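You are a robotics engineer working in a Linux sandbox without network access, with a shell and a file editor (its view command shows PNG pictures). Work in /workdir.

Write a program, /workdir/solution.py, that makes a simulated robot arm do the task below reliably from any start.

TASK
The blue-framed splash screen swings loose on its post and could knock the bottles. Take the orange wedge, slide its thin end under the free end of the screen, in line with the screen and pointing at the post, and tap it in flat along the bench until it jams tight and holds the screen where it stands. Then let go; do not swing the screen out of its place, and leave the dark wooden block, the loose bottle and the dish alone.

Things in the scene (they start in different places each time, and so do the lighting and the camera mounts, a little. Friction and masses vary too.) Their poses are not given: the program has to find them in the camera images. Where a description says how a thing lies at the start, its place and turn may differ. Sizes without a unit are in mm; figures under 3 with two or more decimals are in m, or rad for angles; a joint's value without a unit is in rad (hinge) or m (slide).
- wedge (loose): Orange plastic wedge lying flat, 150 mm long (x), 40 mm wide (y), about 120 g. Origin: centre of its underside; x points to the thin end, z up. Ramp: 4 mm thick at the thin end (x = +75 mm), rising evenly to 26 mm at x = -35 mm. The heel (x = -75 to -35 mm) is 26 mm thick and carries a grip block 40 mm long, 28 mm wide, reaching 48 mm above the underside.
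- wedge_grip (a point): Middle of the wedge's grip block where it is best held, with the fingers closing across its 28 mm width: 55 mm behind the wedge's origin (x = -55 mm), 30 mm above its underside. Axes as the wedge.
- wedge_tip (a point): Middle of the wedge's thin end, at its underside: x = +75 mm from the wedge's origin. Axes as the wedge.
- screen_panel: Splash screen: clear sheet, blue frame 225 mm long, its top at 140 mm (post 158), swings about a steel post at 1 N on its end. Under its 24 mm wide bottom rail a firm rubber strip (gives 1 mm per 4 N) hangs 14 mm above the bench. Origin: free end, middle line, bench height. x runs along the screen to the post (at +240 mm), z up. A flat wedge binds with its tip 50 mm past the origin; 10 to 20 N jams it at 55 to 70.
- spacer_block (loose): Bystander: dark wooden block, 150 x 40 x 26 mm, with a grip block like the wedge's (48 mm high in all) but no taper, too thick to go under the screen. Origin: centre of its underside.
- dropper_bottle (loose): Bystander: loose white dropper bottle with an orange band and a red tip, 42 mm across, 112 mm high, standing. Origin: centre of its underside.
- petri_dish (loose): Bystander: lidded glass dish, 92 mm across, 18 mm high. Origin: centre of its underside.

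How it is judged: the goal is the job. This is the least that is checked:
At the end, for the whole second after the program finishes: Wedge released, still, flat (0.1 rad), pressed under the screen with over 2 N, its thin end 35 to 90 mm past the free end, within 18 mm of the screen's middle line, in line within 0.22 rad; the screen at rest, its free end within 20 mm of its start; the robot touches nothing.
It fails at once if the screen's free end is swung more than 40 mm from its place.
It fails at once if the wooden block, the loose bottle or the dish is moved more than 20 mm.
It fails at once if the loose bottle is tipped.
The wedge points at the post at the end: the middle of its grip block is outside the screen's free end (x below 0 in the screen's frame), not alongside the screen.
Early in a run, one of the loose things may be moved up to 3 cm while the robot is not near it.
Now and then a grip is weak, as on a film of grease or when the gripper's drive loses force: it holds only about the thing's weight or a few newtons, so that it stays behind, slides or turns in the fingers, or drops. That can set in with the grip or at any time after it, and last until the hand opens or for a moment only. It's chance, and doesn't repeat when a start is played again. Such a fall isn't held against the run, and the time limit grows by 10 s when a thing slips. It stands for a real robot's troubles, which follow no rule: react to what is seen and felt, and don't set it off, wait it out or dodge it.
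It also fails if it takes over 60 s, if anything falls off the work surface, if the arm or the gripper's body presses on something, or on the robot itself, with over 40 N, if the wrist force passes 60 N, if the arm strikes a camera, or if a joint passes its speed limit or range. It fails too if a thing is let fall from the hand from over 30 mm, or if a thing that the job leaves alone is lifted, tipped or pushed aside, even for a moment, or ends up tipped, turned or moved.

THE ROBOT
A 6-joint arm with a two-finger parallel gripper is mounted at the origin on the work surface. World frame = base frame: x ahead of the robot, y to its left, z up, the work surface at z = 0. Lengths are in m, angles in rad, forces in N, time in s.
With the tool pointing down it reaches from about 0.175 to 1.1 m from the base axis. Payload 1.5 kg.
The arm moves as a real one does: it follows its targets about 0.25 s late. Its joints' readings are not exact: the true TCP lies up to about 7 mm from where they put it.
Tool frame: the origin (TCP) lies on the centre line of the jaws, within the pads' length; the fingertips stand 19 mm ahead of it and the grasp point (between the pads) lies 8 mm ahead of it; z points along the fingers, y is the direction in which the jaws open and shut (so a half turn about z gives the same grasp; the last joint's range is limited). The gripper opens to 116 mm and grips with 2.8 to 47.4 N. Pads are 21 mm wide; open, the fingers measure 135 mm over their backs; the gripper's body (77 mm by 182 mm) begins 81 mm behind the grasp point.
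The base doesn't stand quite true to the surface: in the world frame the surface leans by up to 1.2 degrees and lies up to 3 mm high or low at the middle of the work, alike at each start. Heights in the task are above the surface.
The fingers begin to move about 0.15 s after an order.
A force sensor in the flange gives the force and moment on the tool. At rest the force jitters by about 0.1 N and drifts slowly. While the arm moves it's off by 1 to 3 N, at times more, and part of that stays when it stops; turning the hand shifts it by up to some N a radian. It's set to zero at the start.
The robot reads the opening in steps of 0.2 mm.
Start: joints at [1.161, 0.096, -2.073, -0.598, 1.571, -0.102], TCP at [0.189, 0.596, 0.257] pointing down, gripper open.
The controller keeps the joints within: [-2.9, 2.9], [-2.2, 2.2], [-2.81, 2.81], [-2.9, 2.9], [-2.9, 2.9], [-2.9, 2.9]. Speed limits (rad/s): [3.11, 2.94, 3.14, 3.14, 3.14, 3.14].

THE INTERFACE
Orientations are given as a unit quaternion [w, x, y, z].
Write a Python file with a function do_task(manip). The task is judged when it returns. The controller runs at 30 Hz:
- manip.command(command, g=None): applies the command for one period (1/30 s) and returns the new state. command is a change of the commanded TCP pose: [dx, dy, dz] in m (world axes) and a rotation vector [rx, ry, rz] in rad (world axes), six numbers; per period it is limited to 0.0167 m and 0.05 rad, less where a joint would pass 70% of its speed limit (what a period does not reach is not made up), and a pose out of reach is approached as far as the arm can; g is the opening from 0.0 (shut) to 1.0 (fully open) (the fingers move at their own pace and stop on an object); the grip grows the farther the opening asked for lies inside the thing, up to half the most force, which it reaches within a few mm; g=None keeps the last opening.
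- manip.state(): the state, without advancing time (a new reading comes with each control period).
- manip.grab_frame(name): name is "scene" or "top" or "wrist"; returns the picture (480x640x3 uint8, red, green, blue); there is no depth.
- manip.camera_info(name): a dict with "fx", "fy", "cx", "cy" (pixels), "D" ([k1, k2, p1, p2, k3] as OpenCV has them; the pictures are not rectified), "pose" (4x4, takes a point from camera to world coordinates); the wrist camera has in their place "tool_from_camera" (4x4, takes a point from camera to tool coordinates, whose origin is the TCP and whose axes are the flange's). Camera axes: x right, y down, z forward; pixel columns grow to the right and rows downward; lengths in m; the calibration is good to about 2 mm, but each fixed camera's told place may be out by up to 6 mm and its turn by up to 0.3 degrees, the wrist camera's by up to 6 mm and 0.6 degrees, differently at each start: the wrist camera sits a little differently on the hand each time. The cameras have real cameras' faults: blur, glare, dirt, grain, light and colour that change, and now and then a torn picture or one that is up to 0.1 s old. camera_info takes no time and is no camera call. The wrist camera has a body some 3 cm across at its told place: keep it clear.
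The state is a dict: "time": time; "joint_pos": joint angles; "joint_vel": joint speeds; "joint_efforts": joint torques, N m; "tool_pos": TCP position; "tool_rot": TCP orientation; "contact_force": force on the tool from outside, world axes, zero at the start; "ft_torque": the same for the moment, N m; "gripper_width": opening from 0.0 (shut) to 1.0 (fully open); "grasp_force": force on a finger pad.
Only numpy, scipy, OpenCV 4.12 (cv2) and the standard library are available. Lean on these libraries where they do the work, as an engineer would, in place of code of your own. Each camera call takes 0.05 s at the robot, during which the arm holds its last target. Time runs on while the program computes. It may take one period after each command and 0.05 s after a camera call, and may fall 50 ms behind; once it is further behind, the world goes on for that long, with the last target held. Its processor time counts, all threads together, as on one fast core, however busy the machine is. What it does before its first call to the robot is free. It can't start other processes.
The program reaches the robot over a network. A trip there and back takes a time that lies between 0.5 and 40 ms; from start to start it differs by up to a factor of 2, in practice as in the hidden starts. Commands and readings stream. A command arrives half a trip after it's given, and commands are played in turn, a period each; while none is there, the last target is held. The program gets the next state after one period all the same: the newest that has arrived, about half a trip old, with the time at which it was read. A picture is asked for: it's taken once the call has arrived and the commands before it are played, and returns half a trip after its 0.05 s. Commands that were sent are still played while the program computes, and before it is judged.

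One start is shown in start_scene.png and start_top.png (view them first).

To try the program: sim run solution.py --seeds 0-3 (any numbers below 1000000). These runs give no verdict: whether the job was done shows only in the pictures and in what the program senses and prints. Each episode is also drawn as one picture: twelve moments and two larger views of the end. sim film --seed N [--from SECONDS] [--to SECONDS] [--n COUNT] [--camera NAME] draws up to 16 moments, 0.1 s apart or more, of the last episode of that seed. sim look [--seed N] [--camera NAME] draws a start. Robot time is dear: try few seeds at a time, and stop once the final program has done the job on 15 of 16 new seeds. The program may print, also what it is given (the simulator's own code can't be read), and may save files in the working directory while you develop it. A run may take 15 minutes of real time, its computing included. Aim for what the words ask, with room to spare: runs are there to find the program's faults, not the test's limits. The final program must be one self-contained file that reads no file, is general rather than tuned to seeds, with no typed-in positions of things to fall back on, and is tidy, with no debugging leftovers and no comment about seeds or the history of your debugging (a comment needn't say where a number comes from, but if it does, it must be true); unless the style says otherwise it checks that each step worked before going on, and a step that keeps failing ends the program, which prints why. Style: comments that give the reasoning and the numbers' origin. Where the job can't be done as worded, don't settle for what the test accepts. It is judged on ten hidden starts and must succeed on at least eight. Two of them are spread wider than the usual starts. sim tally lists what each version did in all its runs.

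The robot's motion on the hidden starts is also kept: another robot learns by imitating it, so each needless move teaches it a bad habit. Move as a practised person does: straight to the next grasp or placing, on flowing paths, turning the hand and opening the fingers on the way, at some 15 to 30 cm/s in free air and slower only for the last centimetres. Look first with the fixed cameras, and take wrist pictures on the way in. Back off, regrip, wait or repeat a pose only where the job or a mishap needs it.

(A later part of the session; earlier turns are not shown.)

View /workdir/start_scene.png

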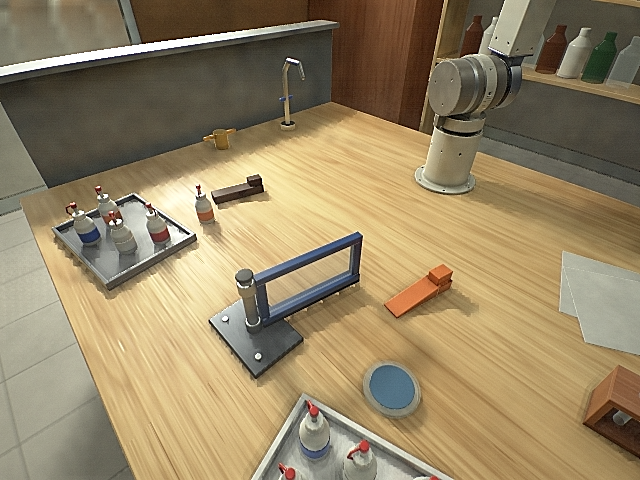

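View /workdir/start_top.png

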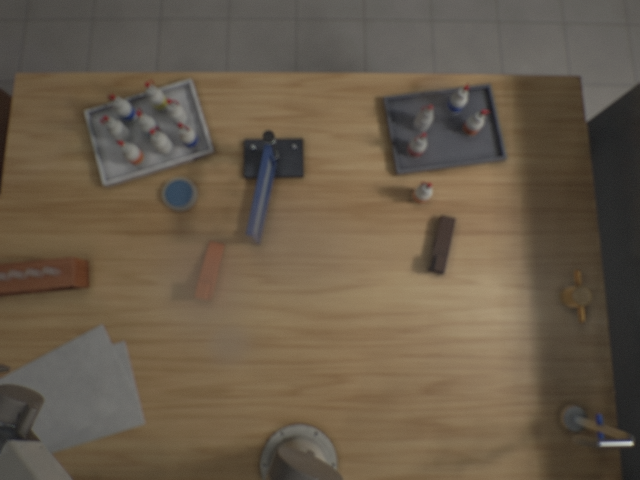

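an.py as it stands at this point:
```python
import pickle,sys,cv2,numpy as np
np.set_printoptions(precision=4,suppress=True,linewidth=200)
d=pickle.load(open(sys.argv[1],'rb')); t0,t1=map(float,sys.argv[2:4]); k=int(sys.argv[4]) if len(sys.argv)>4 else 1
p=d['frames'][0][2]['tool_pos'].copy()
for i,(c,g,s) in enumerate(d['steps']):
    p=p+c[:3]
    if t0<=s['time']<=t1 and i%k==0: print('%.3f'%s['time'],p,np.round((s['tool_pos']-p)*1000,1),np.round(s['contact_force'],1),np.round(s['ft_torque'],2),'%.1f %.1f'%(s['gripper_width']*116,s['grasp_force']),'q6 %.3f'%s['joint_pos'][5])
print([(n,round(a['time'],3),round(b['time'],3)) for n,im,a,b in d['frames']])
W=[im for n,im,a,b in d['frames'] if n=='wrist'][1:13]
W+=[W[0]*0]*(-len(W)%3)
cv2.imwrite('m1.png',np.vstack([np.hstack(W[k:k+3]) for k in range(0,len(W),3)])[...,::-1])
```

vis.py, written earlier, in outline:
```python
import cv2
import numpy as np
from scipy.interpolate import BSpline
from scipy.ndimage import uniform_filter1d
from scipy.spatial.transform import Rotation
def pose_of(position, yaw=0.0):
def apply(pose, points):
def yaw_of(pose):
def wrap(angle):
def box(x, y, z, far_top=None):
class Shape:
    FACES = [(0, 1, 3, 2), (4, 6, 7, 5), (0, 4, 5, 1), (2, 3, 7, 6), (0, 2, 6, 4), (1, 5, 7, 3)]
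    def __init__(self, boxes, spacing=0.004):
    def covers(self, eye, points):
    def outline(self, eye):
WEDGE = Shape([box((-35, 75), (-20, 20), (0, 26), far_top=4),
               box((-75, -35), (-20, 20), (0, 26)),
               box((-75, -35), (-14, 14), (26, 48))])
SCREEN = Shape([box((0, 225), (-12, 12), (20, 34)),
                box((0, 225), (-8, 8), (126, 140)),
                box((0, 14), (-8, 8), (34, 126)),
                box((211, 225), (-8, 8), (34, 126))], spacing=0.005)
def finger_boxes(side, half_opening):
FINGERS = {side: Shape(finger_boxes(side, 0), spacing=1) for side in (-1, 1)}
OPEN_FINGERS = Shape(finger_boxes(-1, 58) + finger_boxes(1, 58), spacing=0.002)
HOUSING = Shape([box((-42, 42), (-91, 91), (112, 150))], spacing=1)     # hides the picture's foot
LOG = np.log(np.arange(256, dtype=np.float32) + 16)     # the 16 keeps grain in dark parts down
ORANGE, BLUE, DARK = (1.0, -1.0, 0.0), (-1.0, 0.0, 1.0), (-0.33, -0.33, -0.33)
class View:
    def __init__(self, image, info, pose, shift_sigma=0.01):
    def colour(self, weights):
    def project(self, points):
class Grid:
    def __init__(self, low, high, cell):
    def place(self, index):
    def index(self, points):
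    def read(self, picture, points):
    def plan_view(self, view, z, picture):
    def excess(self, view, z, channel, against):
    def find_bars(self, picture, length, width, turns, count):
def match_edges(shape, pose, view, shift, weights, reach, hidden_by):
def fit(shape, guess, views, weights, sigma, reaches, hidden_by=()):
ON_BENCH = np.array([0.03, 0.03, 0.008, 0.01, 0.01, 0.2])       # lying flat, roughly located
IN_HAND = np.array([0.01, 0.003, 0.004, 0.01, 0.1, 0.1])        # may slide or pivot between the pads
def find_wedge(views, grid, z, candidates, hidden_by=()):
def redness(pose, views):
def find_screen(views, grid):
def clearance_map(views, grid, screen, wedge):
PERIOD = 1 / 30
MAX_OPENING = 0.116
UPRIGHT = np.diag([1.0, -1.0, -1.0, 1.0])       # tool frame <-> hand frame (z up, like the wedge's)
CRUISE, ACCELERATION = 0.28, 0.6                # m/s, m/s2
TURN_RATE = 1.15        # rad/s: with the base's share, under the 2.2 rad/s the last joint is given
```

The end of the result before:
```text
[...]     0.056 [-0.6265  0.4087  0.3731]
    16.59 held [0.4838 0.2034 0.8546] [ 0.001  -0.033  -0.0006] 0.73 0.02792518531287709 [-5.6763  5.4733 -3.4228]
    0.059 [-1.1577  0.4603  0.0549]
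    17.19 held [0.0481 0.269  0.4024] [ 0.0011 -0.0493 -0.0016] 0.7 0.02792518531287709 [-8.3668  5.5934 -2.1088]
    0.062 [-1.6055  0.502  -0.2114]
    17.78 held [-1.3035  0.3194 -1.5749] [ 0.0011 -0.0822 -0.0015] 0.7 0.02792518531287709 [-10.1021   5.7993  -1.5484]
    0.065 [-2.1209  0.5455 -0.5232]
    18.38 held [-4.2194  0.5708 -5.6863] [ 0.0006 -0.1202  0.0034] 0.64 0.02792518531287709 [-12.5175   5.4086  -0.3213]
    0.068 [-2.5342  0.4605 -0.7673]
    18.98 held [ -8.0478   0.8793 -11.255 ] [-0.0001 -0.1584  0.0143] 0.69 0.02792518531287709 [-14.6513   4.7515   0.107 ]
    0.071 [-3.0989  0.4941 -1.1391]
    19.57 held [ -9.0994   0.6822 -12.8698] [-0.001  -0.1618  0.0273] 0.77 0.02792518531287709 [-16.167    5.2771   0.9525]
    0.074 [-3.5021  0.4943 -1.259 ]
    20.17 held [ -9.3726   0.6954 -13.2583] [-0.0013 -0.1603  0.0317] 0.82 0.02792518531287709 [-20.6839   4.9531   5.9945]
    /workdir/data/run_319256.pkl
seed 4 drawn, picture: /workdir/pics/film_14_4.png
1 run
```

```bash
cd /workdir; python3 an.py data/run_319256.pkl 9.2 11.3 1 | head -64;  python3 an.py data/run_319256.pkl 18.4 21.3 2 | head -44; cat > t4.py <<'E'
import pickle
from vis import *
d=pickle.load(open('data/run_319256.pkl','rb'))
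W=[im for n,im,a,b in d['frames'] if n=='wrist']
W=[W[i][:400,140:500] for i in (3,4,5,6,7,8,9,10,11,12,13,15,17,19,20)]
cv2.imwrite('m1.png',np.vstack([np.hstack(W[k:k+5]) for k in range(0,15,5)])[...,::-1])
E
python3 t4.py
```

View /workdir/m1.png

View /workdir/pics/film_14_4.png

```text
9.208 [ 0.5373 -0.0629  0.0498] [0.2 0.3 4.5] [ 0.5  6.  -0.3] [ 0.18  0.02 -0.05] 27.9 23.6 q6 -0.203
9.242 [ 0.5373 -0.0629  0.0493] [0.2 0.3 4.5] [ 0.9  5.8 -0.8] [ 0.18  0.02 -0.05] 27.9 23.6 q6 -0.203
9.275 [ 0.5373 -0.0629  0.0488] [0.2 0.3 4.5] [ 0.5  5.5 -0.7] [ 0.17  0.02 -0.04] 27.9 23.6 q6 -0.203
9.308 [ 0.5373 -0.0629  0.0483] [0.2 0.3 4.5] [ 0.4  5.6 -0.7] [ 0.18  0.02 -0.05] 27.9 23.6 q6 -0.203
9.342 [ 0.5373 -0.0629  0.0478] [0.2 0.3 4.5] [ 0.5  5.5 -0.6] [ 0.18  0.02 -0.05] 27.9 23.6 q6 -0.203
9.375 [ 0.5373 -0.0629  0.0473] [0.2 0.3 4.5] [ 0.4  5.8 -0.6] [ 0.17  0.02 -0.06] 27.9 23.6 q6 -0.203
9.408 [ 0.5373 -0.0629  0.0468] [0.2 0.3 4.5] [ 0.4  6.1 -0.7] [ 0.17  0.02 -0.06] 27.9 23.6 q6 -0.203
9.442 [ 0.5373 -0.0629  0.0463] [0.2 0.3 4.5] [ 0.7  5.8 -0.8] [ 0.18  0.01 -0.04] 27.9 23.6 q6 -0.203
9.475 [ 0.5373 -0.0629  0.0458] [0.2 0.3 4.5] [ 0.7  5.7 -0.5] [ 0.17  0.03 -0.05] 27.9 23.6 q6 -0.203
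9.508 [ 0.5373 -0.0629  0.0453] [0.2 0.3 4.5] [ 0.4  5.6 -0.6] [ 0.17  0.01 -0.04] 27.9 23.6 q6 -0.203
9.542 [ 0.5373 -0.0629  0.0448] [0.2 0.3 4.5] [ 0.2  5.7 -0.4] [ 0.16  0.01 -0.05] 27.9 23.6 q6 -0.203
9.575 [ 0.5373 -0.0629  0.0443] [0.2 0.3 4.5] [ 0.6  5.4 -0.4] [ 0.17  0.01 -0.03] 27.9 23.6 q6 -0.203
9.608 [ 0.5373 -0.0629  0.0438] [0.2 0.3 4.5] [ 0.6  5.3 -1. ] [ 0.17  0.01 -0.05] 27.9 23.6 q6 -0.203
9.642 [ 0.5373 -0.0629  0.0433] [0.2 0.3 4.5] [ 0.8  5.6 -0.6] [ 0.17  0.02 -0.05] 27.9 23.6 q6 -0.203
9.675 [ 0.5373 -0.0629  0.0428] [0.2 0.3 4.5] [ 0.9  5.7 -0.7] [ 0.17  0.01 -0.04] 27.9 23.6 q6 -0.203
9.708 [ 0.5373 -0.0629  0.0423] [0.4 0.3 4.7] [-0.2  5.9  4.9] [ 0.38  0.35 -0.04] 27.9 23.6 q6 -0.203
9.742 [ 0.5373 -0.0629  0.0423] [0.8 0.1 4.6] [-3.   6.1 11.5] [0.6  1.   0.01] 27.9 23.6 q6 -0.203
9.775 [ 0.5373 -0.0629  0.0423] [1.3 0.  4.6] [-2.6  6.3 11.6] [ 0.55  0.9  -0.05] 27.9 23.6 q6 -0.203
9.808 [ 0.5373 -0.0629  0.0423] [ 1.8 -0.1  4.5] [-2.8  6.1 13.5] [0.6  1.05 0.05] 27.9 23.7 q6 -0.203
9.842 [ 0.5373 -0.0629  0.0423] [ 2.2 -0.2  4.4] [-4.3  6.5 16.3] [0.67 1.28 0.03] 27.9 23.7 q6 -0.203
9.875 [ 0.5373 -0.0629  0.0423] [ 2.6 -0.3  4.4] [-5.4  6.7 18.3] [0.71 1.41 0.03] 27.9 23.7 q6 -0.203
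9.908 [ 0.5373 -0.0629  0.0423] [ 2.9 -0.4  4.4] [-5.4  6.4 18.9] [0.72 1.43 0.03] 27.9 23.8 q6 -0.203
9.942 [ 0.5373 -0.0629  0.0423] [ 3.2 -0.4  4.4] [-5.6  6.9 20.4] [0.8  1.49 0.04] 27.9 23.8 q6 -0.203
9.975 [ 0.5373 -0.0629  0.0423] [ 3.3 -0.5  4.4] [-5.7  6.5 20.4] [0.74 1.47 0.05] 27.9 23.8 q6 -0.203
10.008 [ 0.5373 -0.0629  0.0423] [ 3.5 -0.5  4.4] [-6.   6.7 21.5] [0.79 1.54 0.03] 27.9 23.8 q6 -0.203
10.042 [ 0.5373 -0.0629  0.0423] [ 3.6 -0.5  4.4] [-6.5  6.9 21.6] [0.83 1.56 0.06] 27.9 23.8 q6 -0.203
10.075 [ 0.5373 -0.0629  0.0423] [ 3.7 -0.5  4.3] [-5.2  6.8 20.1] [0.74 1.33 0.  ] 27.9 23.8 q6 -0.203
10.108 [ 0.5373 -0.0629  0.0423] [ 3.8 -0.6  4.3] [-5.8  6.8 21.2] [0.76 1.47 0.04] 27.9 23.8 q6 -0.203
10.142 [ 0.5373 -0.0629  0.0423] [ 3.8 -0.6  4.3] [-6.   6.9 21.8] [0.77 1.53 0.05] 27.9 23.8 q6 -0.203
10.175 [ 0.5373 -0.0629  0.0423] [ 3.9 -0.6  4.3] [-6.4  6.6 22.3] [0.8  1.55 0.05] 27.9 23.8 q6 -0.203
10.208 [ 0.5373 -0.0629  0.0423] [ 3.9 -0.6  4.3] [-6.5  6.8 22.6] [0.8  1.63 0.05] 27.9 23.8 q6 -0.203
10.242 [ 0.5373 -0.0629  0.0426] [ 3.9 -0.6  4. ] [-7.5  7.1 23.4] [0.83 1.78 0.06] 27.9 23.8 q6 -0.203
10.275 [ 0.5373 -0.0629  0.0429] [ 3.9 -0.6  3.7] [-8.   7.  23.8] [0.82 1.82 0.05] 27.9 23.8 q6 -0.203
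10.308 [ 0.5373 -0.0629  0.0432] [ 3.9 -0.6  3.4] [-7.5  6.8 23.7] [0.83 1.82 0.06] 27.9 23.8 q6 -0.203
10.342 [ 0.5373 -0.0629  0.0435] [ 3.9 -0.6  3.1] [-7.6  6.7 23.6] [0.84 1.82 0.05] 27.9 23.8 q6 -0.203
10.375 [ 0.5373 -0.0629  0.0438] [ 3.9 -0.6  2.8] [-7.6  6.9 23.8] [0.83 1.83 0.06] 27.9 23.8 q6 -0.203
10.408 [ 0.5373 -0.0629  0.0441] [ 3.9 -0.6  2.5] [-7.9  6.9 23.5] [0.83 1.82 0.06] 27.9 23.8 q6 -0.203
10.442 [ 0.5373 -0.0629  0.0444] [ 3.9 -0.6  2.2] [-7.7  6.8 23.8] [0.82 1.81 0.05] 27.9 23.8 q6 -0.203
10.475 [ 0.5373 -0.0629  0.0447] [ 3.9 -0.6  1.9] [-7.8  6.9 23.8] [0.82 1.82 0.04] 27.9 23.8 q6 -0.203
10.508 [ 0.5373 -0.0629  0.045 ] [ 3.9 -0.6  1.6] [-7.8  6.9 23.8] [0.83 1.82 0.07] 27.9 23.8 q6 -0.203
10.542 [ 0.5373 -0.0629  0.0453] [ 3.9 -0.6  1.3] [-7.6  6.8 23.9] [0.82 1.82 0.05] 27.9 23.8 q6 -0.203
10.575 [ 0.5373 -0.0629  0.0456] [ 3.9 -0.6  1. ] [-7.7  7.  23.9] [0.83 1.82 0.06] 27.9 23.8 q6 -0.203
10.608 [ 0.5373 -0.0629  0.0459] [ 3.9 -0.6  0.7] [-7.5  7.  23.9] [0.82 1.83 0.05] 27.9 23.8 q6 -0.203
10.642 [ 0.5373 -0.0629  0.0462] [ 3.9 -0.6  0.4] [-7.5  6.9 23.7] [0.82 1.83 0.05] 27.9 23.8 q6 -0.203
10.675 [ 0.5373 -0.0629  0.0465] [ 3.9 -0.6  0.1] [-7.3  6.7 23.7] [0.83 1.82 0.05] 27.9 23.8 q6 -0.203
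10.708 [ 0.5373 -0.0629  0.0468] [ 3.9 -0.6 -0.2] [-7.6  6.9 23.8] [0.82 1.82 0.05] 27.9 23.8 q6 -0.203
10.742 [ 0.5373 -0.0629  0.0471] [ 3.9 -0.6 -0.5] [-6.   7.1 19.2] [0.85 1.49 0.04] 27.9 23.8 q6 -0.203
10.775 [ 0.5373 -0.0629  0.0474] [ 3.9 -0.5 -0.7] [-2.7  7.  13.6] [ 0.76  0.82 -0.  ] 27.9 23.7 q6 -0.203
10.808 [ 0.5373 -0.0629  0.0476] [ 3.8 -0.5 -0.9] [-0.1  6.6 10.4] [ 0.63  0.21 -0.05] 27.9 23.7 q6 -0.203
10.842 [ 0.5373 -0.0629  0.0478] [ 3.7 -0.5 -1.1] [1.5 6.4 7.2] [ 0.51 -0.19 -0.08] 27.9 23.7 q6 -0.203
10.875 [ 0.5373 -0.0629  0.0479] [ 3.5 -0.5 -1.1] [1.8 5.6 4.8] [ 0.22 -0.3  -0.07] 27.9 23.7 q6 -0.203
10.908 [ 0.5373 -0.0629  0.048 ] [ 3.3 -0.5 -1.2] [1.5 5.6 3.7] [ 0.17 -0.24 -0.08] 27.9 23.7 q6 -0.203
10.942 [ 0.5373 -0.0629  0.0481] [ 3.1 -0.4 -1.3] [1.7 5.8 2.8] [ 0.17 -0.2  -0.07] 27.9 23.7 q6 -0.203
10.975 [ 0.5373 -0.0629  0.0481] [ 2.8 -0.3 -1.3] [1.6 5.8 2.1] [ 0.18 -0.18 -0.08] 27.9 23.7 q6 -0.203
11.008 [ 0.5373 -0.0629  0.0481] [ 2.4 -0.3 -1.3] [0.7 6.  0.4] [ 0.17 -0.08 -0.07] 27.9 23.7 q6 -0.203
11.042 [ 0.5373 -0.0629  0.0481] [ 2.  -0.2 -1.3] [ 0.1  6.  -1.4] [ 0.18  0.02 -0.05] 27.9 23.7 q6 -0.203
11.075 [ 0.5373 -0.0629  0.048 ] [ 1.8 -0.1 -1. ] [ 0.6  5.9 -1.2] [ 0.18  0.02 -0.05] 27.9 23.7 q6 -0.203
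11.108 [ 0.5373 -0.0629  0.048 ] [ 1.8 -0.1 -0.6] [ 0.4  5.7 -1.5] [ 0.17  0.02 -0.06] 27.9 23.7 q6 -0.203
11.142 [ 0.5373 -0.0629  0.0479] [ 1.9 -0.1 -0.1] [ 0.7  5.7 -1.2] [ 0.17  0.01 -0.05] 27.9 23.7 q6 -0.203
11.175 [ 0.5373 -0.0629  0.0479] [ 2.  -0.2  0.4] [ 0.6  5.8 -1.1] [ 0.18  0.   -0.03] 27.9 23.7 q6 -0.203
11.208 [ 0.5373 -0.0629  0.0479] [ 2.1 -0.2  0.8] [ 0.4  5.8 -1.3] [ 0.18  0.01 -0.05] 27.9 23.7 q6 -0.203
[('wrist', 0.0, 0.058), ('scene', 0.058, 0.125), ('top', 0.125, 0.183), ('wrist', 2.633, 2.692), ('wrist', 3.592, 3.65), ('wrist', 4.417, 4.483), ('wrist', 5.683, 5.75), ('wrist', 8.383, 8.442), ('wrist', 11.208, 11.275), ('wrist', 12.275, 12.342), ('wrist', 13.175, 13.233), ('wrist', 13.967, 14.033), ('wrist', 14.7, 14.767), ('wrist', 15.333, 15.4), ('wrist', 15.933, 15.992), ('wrist', 16.525, 16.592), ('wrist', 17.125, 17.192), ('wrist', 17.725, 17.783), ('wrist', 18.317, 18.383), ('wrist', 18.917, 18.983), ('wrist', 19.517, 19.575), ('wrist', 20.108, 20.167), ('wrist', 22.167, 22.233), ('scene', 22.233, 22.292), ('top', 22.292, 22.35), ('scene', 22.35, 22.417), ('top', 22.417, 22.475)]
18.450 [ 0.6338 -0.0659  0.0479] [-3.6  0.6 -0.6] [-12.8   5.4  -0.2] [ 0.3   2.45 -0.09] 27.9 23.7 q6 -0.173
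18.517 [ 0.6353 -0.066   0.0479] [-5.1  0.6 -0.6] [-12.3   4.9  -0.7] [ 0.27  2.33 -0.09] 27.9 23.7 q6 -0.173
18.583 [ 0.6353 -0.066   0.0479] [-4.6  0.6 -0.6] [-12.6   5.8  -0.1] [ 0.45  2.47 -0.05] 27.9 23.7 q6 -0.173
18.650 [ 0.6353 -0.066   0.0479] [-3.9  0.4 -0.7] [-12.6   6.    0. ] [ 0.51  2.43 -0.04] 27.9 23.7 q6 -0.173
18.717 [ 0.6353 -0.066   0.0479] [-3.3  0.3 -0.7] [-13.8   6.6   0.2] [ 0.6   2.67 -0.02] 27.9 23.7 q6 -0.173
18.783 [ 0.6353 -0.066   0.0479] [-3.   0.4 -0.8] [-14.3   5.    0.3] [ 0.26  2.69 -0.13] 27.9 23.7 q6 -0.172
18.850 [ 0.6353 -0.066   0.0479] [-2.7  0.5 -0.8] [-13.3   4.9  -0.1] [ 0.19  2.51 -0.13] 27.9 23.7 q6 -0.172
18.917 [ 0.6353 -0.066   0.0479] [-2.5  0.5 -0.8] [-13.2   4.9  -0.2] [ 0.23  2.48 -0.12] 27.9 23.7 q6 -0.172
19.050 [ 0.6368 -0.066   0.0479] [-4.   0.5 -0.8] [-14.4   4.7   0.5] [ 0.22  2.75 -0.13] 27.9 23.7 q6 -0.172
19.117 [ 0.6383 -0.0661  0.0479] [-5.5  0.6 -0.9] [-15.2   4.7   0.4] [ 0.16  2.76 -0.17] 27.9 23.7 q6 -0.172
19.183 [ 0.6383 -0.0661  0.0479] [-5.1  0.5 -1. ] [-14.1   6.    0.3] [ 0.39  2.66 -0.08] 27.9 23.7 q6 -0.172
19.250 [ 0.6383 -0.0661  0.0479] [-4.4  0.4 -1. ] [-14.6   6.3   0.3] [ 0.5   2.74 -0.05] 27.9 23.7 q6 -0.172
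19.317 [ 0.6383 -0.0661  0.0479] [-3.8  0.4 -1.1] [-15.2   5.    0.7] [ 0.27  2.96 -0.13] 27.9 23.7 q6 -0.171
19.383 [ 0.6383 -0.0661  0.0479] [-3.5  0.5 -1.1] [-14.9   4.6   0.9] [ 0.18  2.8  -0.15] 27.9 23.7 q6 -0.171
19.450 [ 0.6383 -0.0661  0.0479] [-3.3  0.5 -1.2] [-15.4   4.9   1. ] [ 0.21  2.84 -0.15] 27.9 23.7 q6 -0.171
19.517 [ 0.6383 -0.0661  0.0479] [-3.1  0.5 -1.1] [-14.4   5.1   0.4] [ 0.25  2.8  -0.13] 27.9 23.7 q6 -0.171
19.642 [ 0.6398 -0.0661  0.0479] [-4.5  0.5 -1.2] [-16.4   4.9   1.3] [ 0.22  3.14 -0.14] 27.9 23.7 q6 -0.171
19.708 [ 0.6413 -0.0661  0.0479] [-6.   0.6 -1.2] [-17.4   5.1   2.9] [ 0.23  3.32 -0.13] 27.9 23.7 q6 -0.171
19.775 [ 0.6413 -0.0661  0.0479] [-5.6  0.5 -1.2] [-16.4   5.5   2.1] [ 0.4   3.07 -0.1 ] 27.9 23.7 q6 -0.171
19.842 [ 0.6413 -0.0661  0.0479] [-4.9  0.4 -1.2] [-17.3   6.2   2.3] [ 0.6   3.32 -0.03] 27.9 23.7 q6 -0.171
19.908 [ 0.6413 -0.0661  0.0479] [-4.3  0.4 -1.2] [-18.8   5.3   4. ] [ 0.35  3.64 -0.11] 27.9 23.7 q6 -0.171
19.975 [ 0.6413 -0.0661  0.0479] [-3.8  0.5 -1.2] [-17.5   5.1   3.1] [ 0.3   3.39 -0.14] 27.9 23.7 q6 -0.170
20.042 [ 0.6413 -0.0661  0.0479] [-3.6  0.5 -1.2] [-17.1   4.9   3.3] [ 0.3   3.37 -0.13] 27.9 23.7 q6 -0.170
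20.108 [ 0.6413 -0.0661  0.0479] [-3.5  0.5 -1.3] [-20.2   5.    4.6] [ 0.32  3.89 -0.13] 27.9 23.7 q6 -0.170
20.233 [ 0.6413 -0.0661  0.0479] [-3.5  0.5 -1.3] [-20.9   4.9   6.3] [ 0.32  4.1  -0.15] 27.9 23.7 q6 -0.170
20.300 [ 0.6413 -0.0661  0.0479] [-3.4  0.5 -1.2] [-16.5   5.    2.3] [ 0.31  3.17 -0.13] 27.9 23.7 q6 -0.170
20.367 [ 0.6413 -0.0661  0.0479] [-2.1  0.5 -0.3] [-0.6  5.6  0.5] [ 0.17  0.05 -0.05] 30.0 0.0 q6 -0.170
20.433 [ 0.6413 -0.0661  0.0479] [0.8 0.2 1.4] [ 0.6  5.9 -0.4] [ 0.16 -0.03 -0.05] 37.0 0.0 q6 -0.170
20.500 [ 0.6413 -0.0661  0.0479] [2.3 0.  2.4] [0.3 5.6 0.3] [ 0.17 -0.01 -0.05] 45.2 0.0 q6 -0.170
20.567 [ 0.6413 -0.0661  0.0479] [2.6 0.1 2.5] [ 0.2  5.8 -0.2] [ 0.17  0.01 -0.06] 54.0 0.0 q6 -0.170
20.633 [ 0.6413 -0.0661  0.0479] [2.8 0.1 2.7] [-0.1  5.8  0.2] [ 0.16 -0.01 -0.05] 58.5 0.0 q6 -0.170
20.700 [ 0.6413 -0.0661  0.0479] [2.9 0.  2.8] [ 0.2  6.  -0.2] [ 0.17 -0.02 -0.06] 59.6 0.0 q6 -0.170
20.767 [ 0.6413 -0.0661  0.0479] [3.  0.  2.9] [ 0.1  5.8 -0.2] [ 0.18  0.01 -0.06] 59.8 0.0 q6 -0.170
20.833 [ 0.6413 -0.0661  0.0479] [3.  0.  2.9] [ 0.2  5.7 -0.1] [ 0.17 -0.01 -0.05] 60.0 0.0 q6 -0.170
20.900 [ 0.6413 -0.0661  0.0479] [3.1 0.  2.9] [0.1 5.7 0.2] [ 0.17  0.   -0.06] 60.0 0.0 q6 -0.170
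20.967 [ 0.6413 -0.0661  0.0479] [3.  0.  2.7] [0.3 5.6 0.1] [ 0.16 -0.01 -0.05] 60.0 0.0 q6 -0.170
21.033 [ 0.6413 -0.0661  0.0493] [2.9 0.1 1. ] [-0.2  5.9  0.1] [ 0.17  0.   -0.05] 60.0 0.0 q6 -0.170
21.100 [ 0.6413 -0.0661  0.0534] [ 2.9  0.1 -3.2] [0.1 6.  0.2] [ 0.17 -0.01 -0.06] 60.0 0.0 q6 -0.170
21.167 [ 0.6413 -0.0661  0.0604] [  2.9   0.1 -10.2] [-0.3  5.9  0.2] [ 0.17 -0.01 -0.05] 60.0 0.0 q6 -0.170
21.233 [ 0.6413 -0.0661  0.0701] [  3.    0.  -19.5] [-0.1  5.9 -0.5] [ 0.17 -0.   -0.04] 60.0 0.0 q6 -0.170
21.300 [ 0.6413 -0.0661  0.0826] [  2.6   0.1 -29.5] [ 0.4  5.8 -0.6] [ 0.18 -0.02 -0.04] 60.0 0.0 q6 -0.170
[('wrist', 0.0, 0.058), ('scene', 0.058, 0.125), ('top', 0.125, 0.183), ('wrist', 2.633, 2.692), ('wrist', 3.592, 3.65), ('wrist', 4.417, 4.483), ('wrist', 5.683, 5.75), ('wrist', 8.383, 8.442), ('wrist', 11.208, 11.275), ('wrist', 12.275, 12.342), ('wrist', 13.175, 13.233), ('wrist', 13.967, 14.033), ('wrist', 14.7, 14.767), ('wrist', 15.333, 15.4), ('wrist', 15.933, 15.992), ('wrist', 16.525, 16.592), ('wrist', 17.125, 17.192), ('wrist', 17.725, 17.783), ('wrist', 18.317, 18.383), ('wrist', 18.917, 18.983), ('wrist', 19.517, 19.575), ('wrist', 20.108, 20.167), ('wrist', 22.167, 22.233), ('scene', 22.233, 22.292), ('top', 22.292, 22.35), ('scene', 22.35, 22.417), ('top', 22.417, 22.475)]
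```

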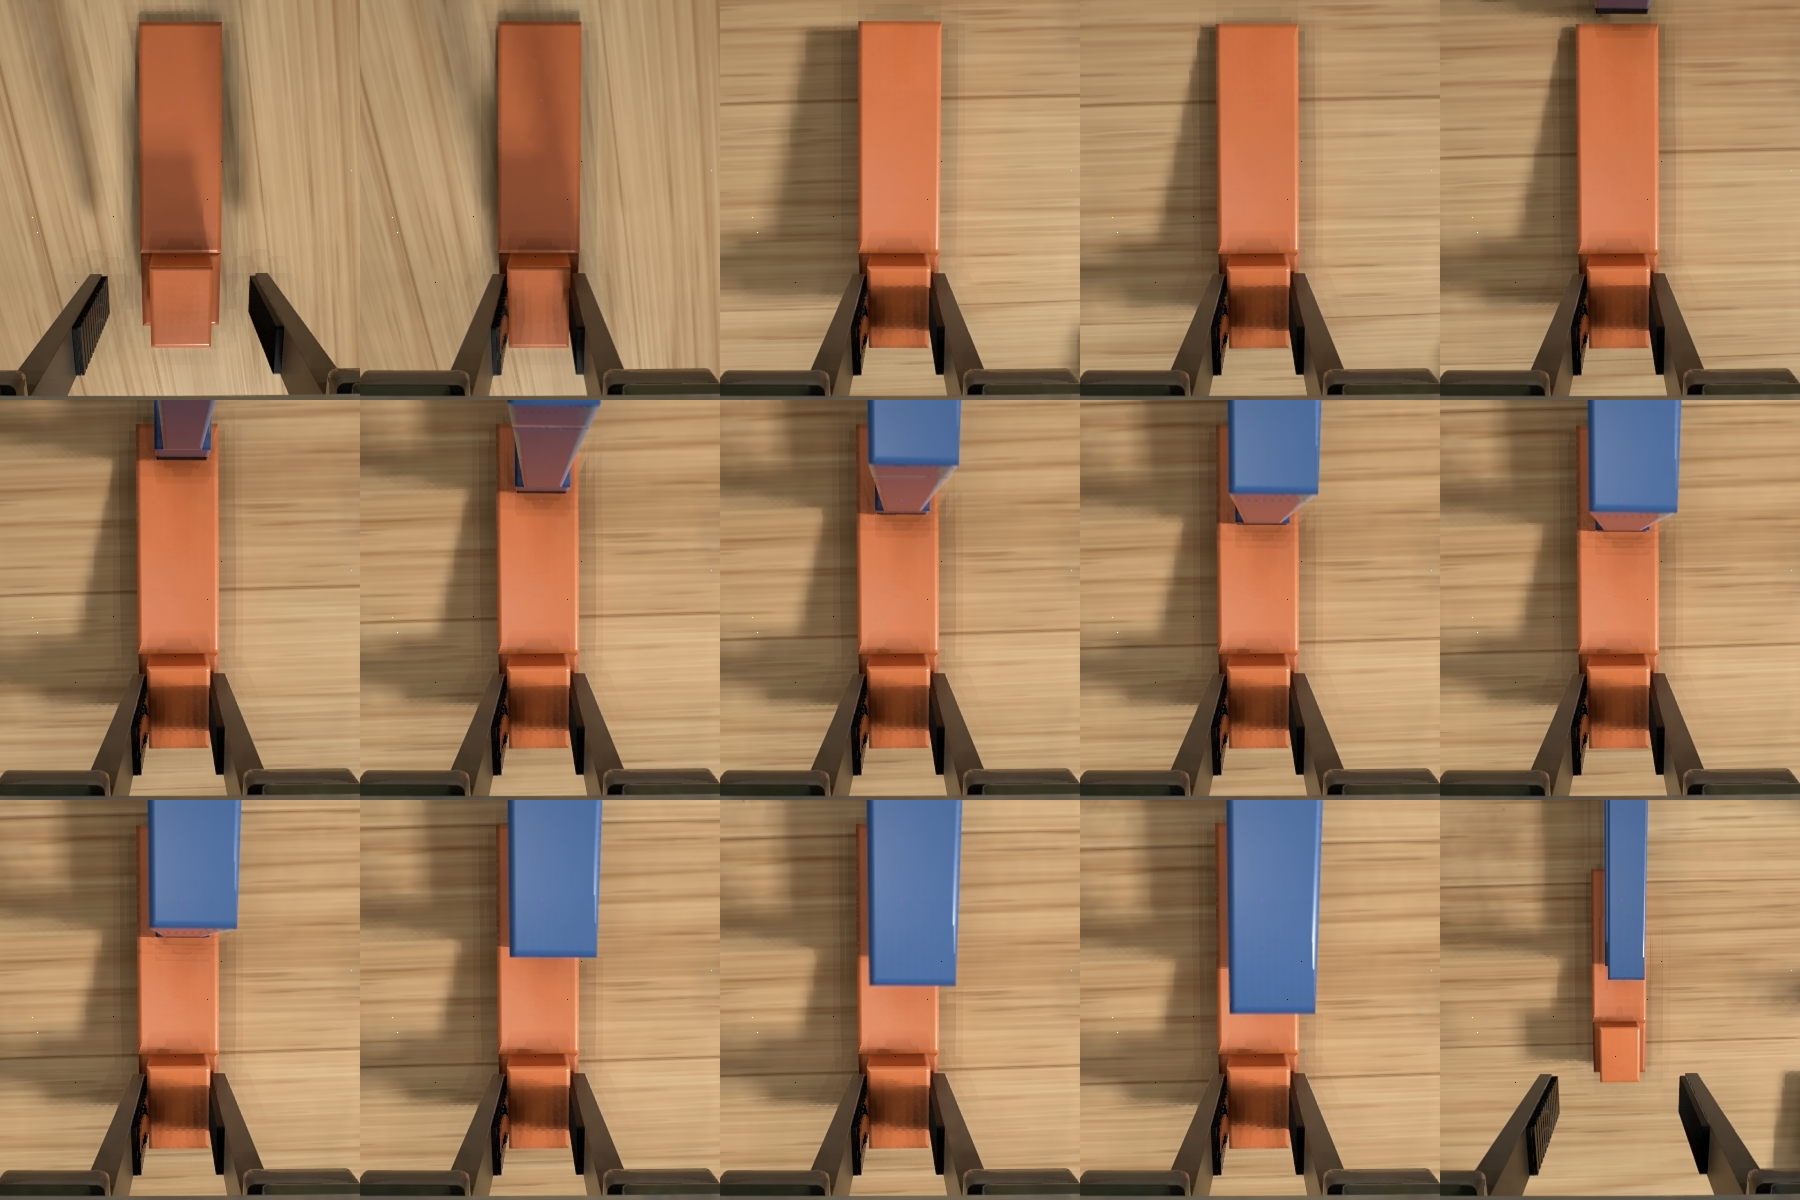

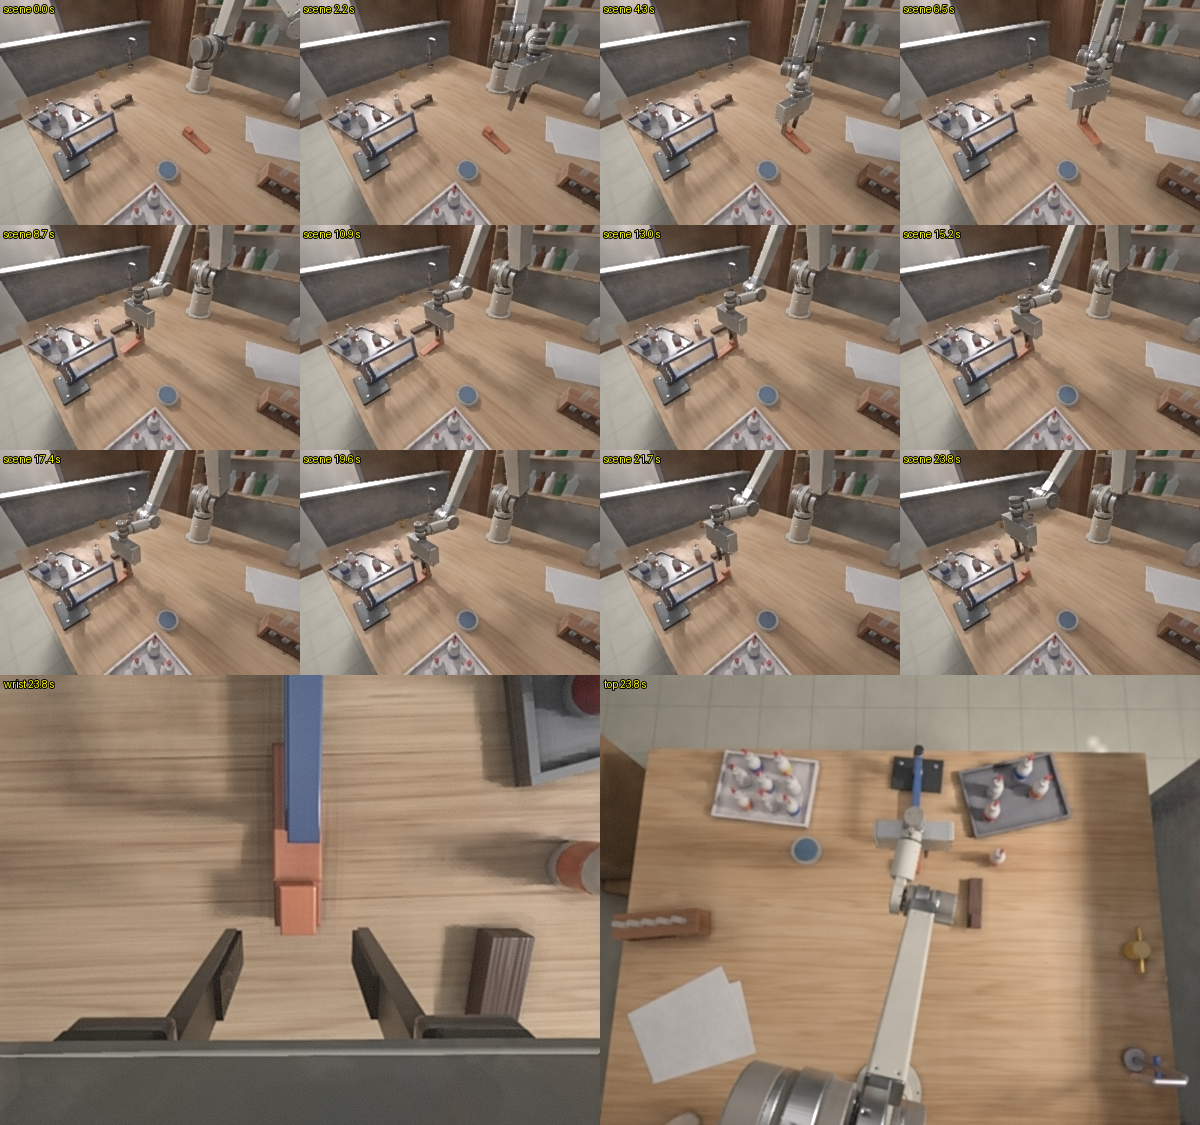

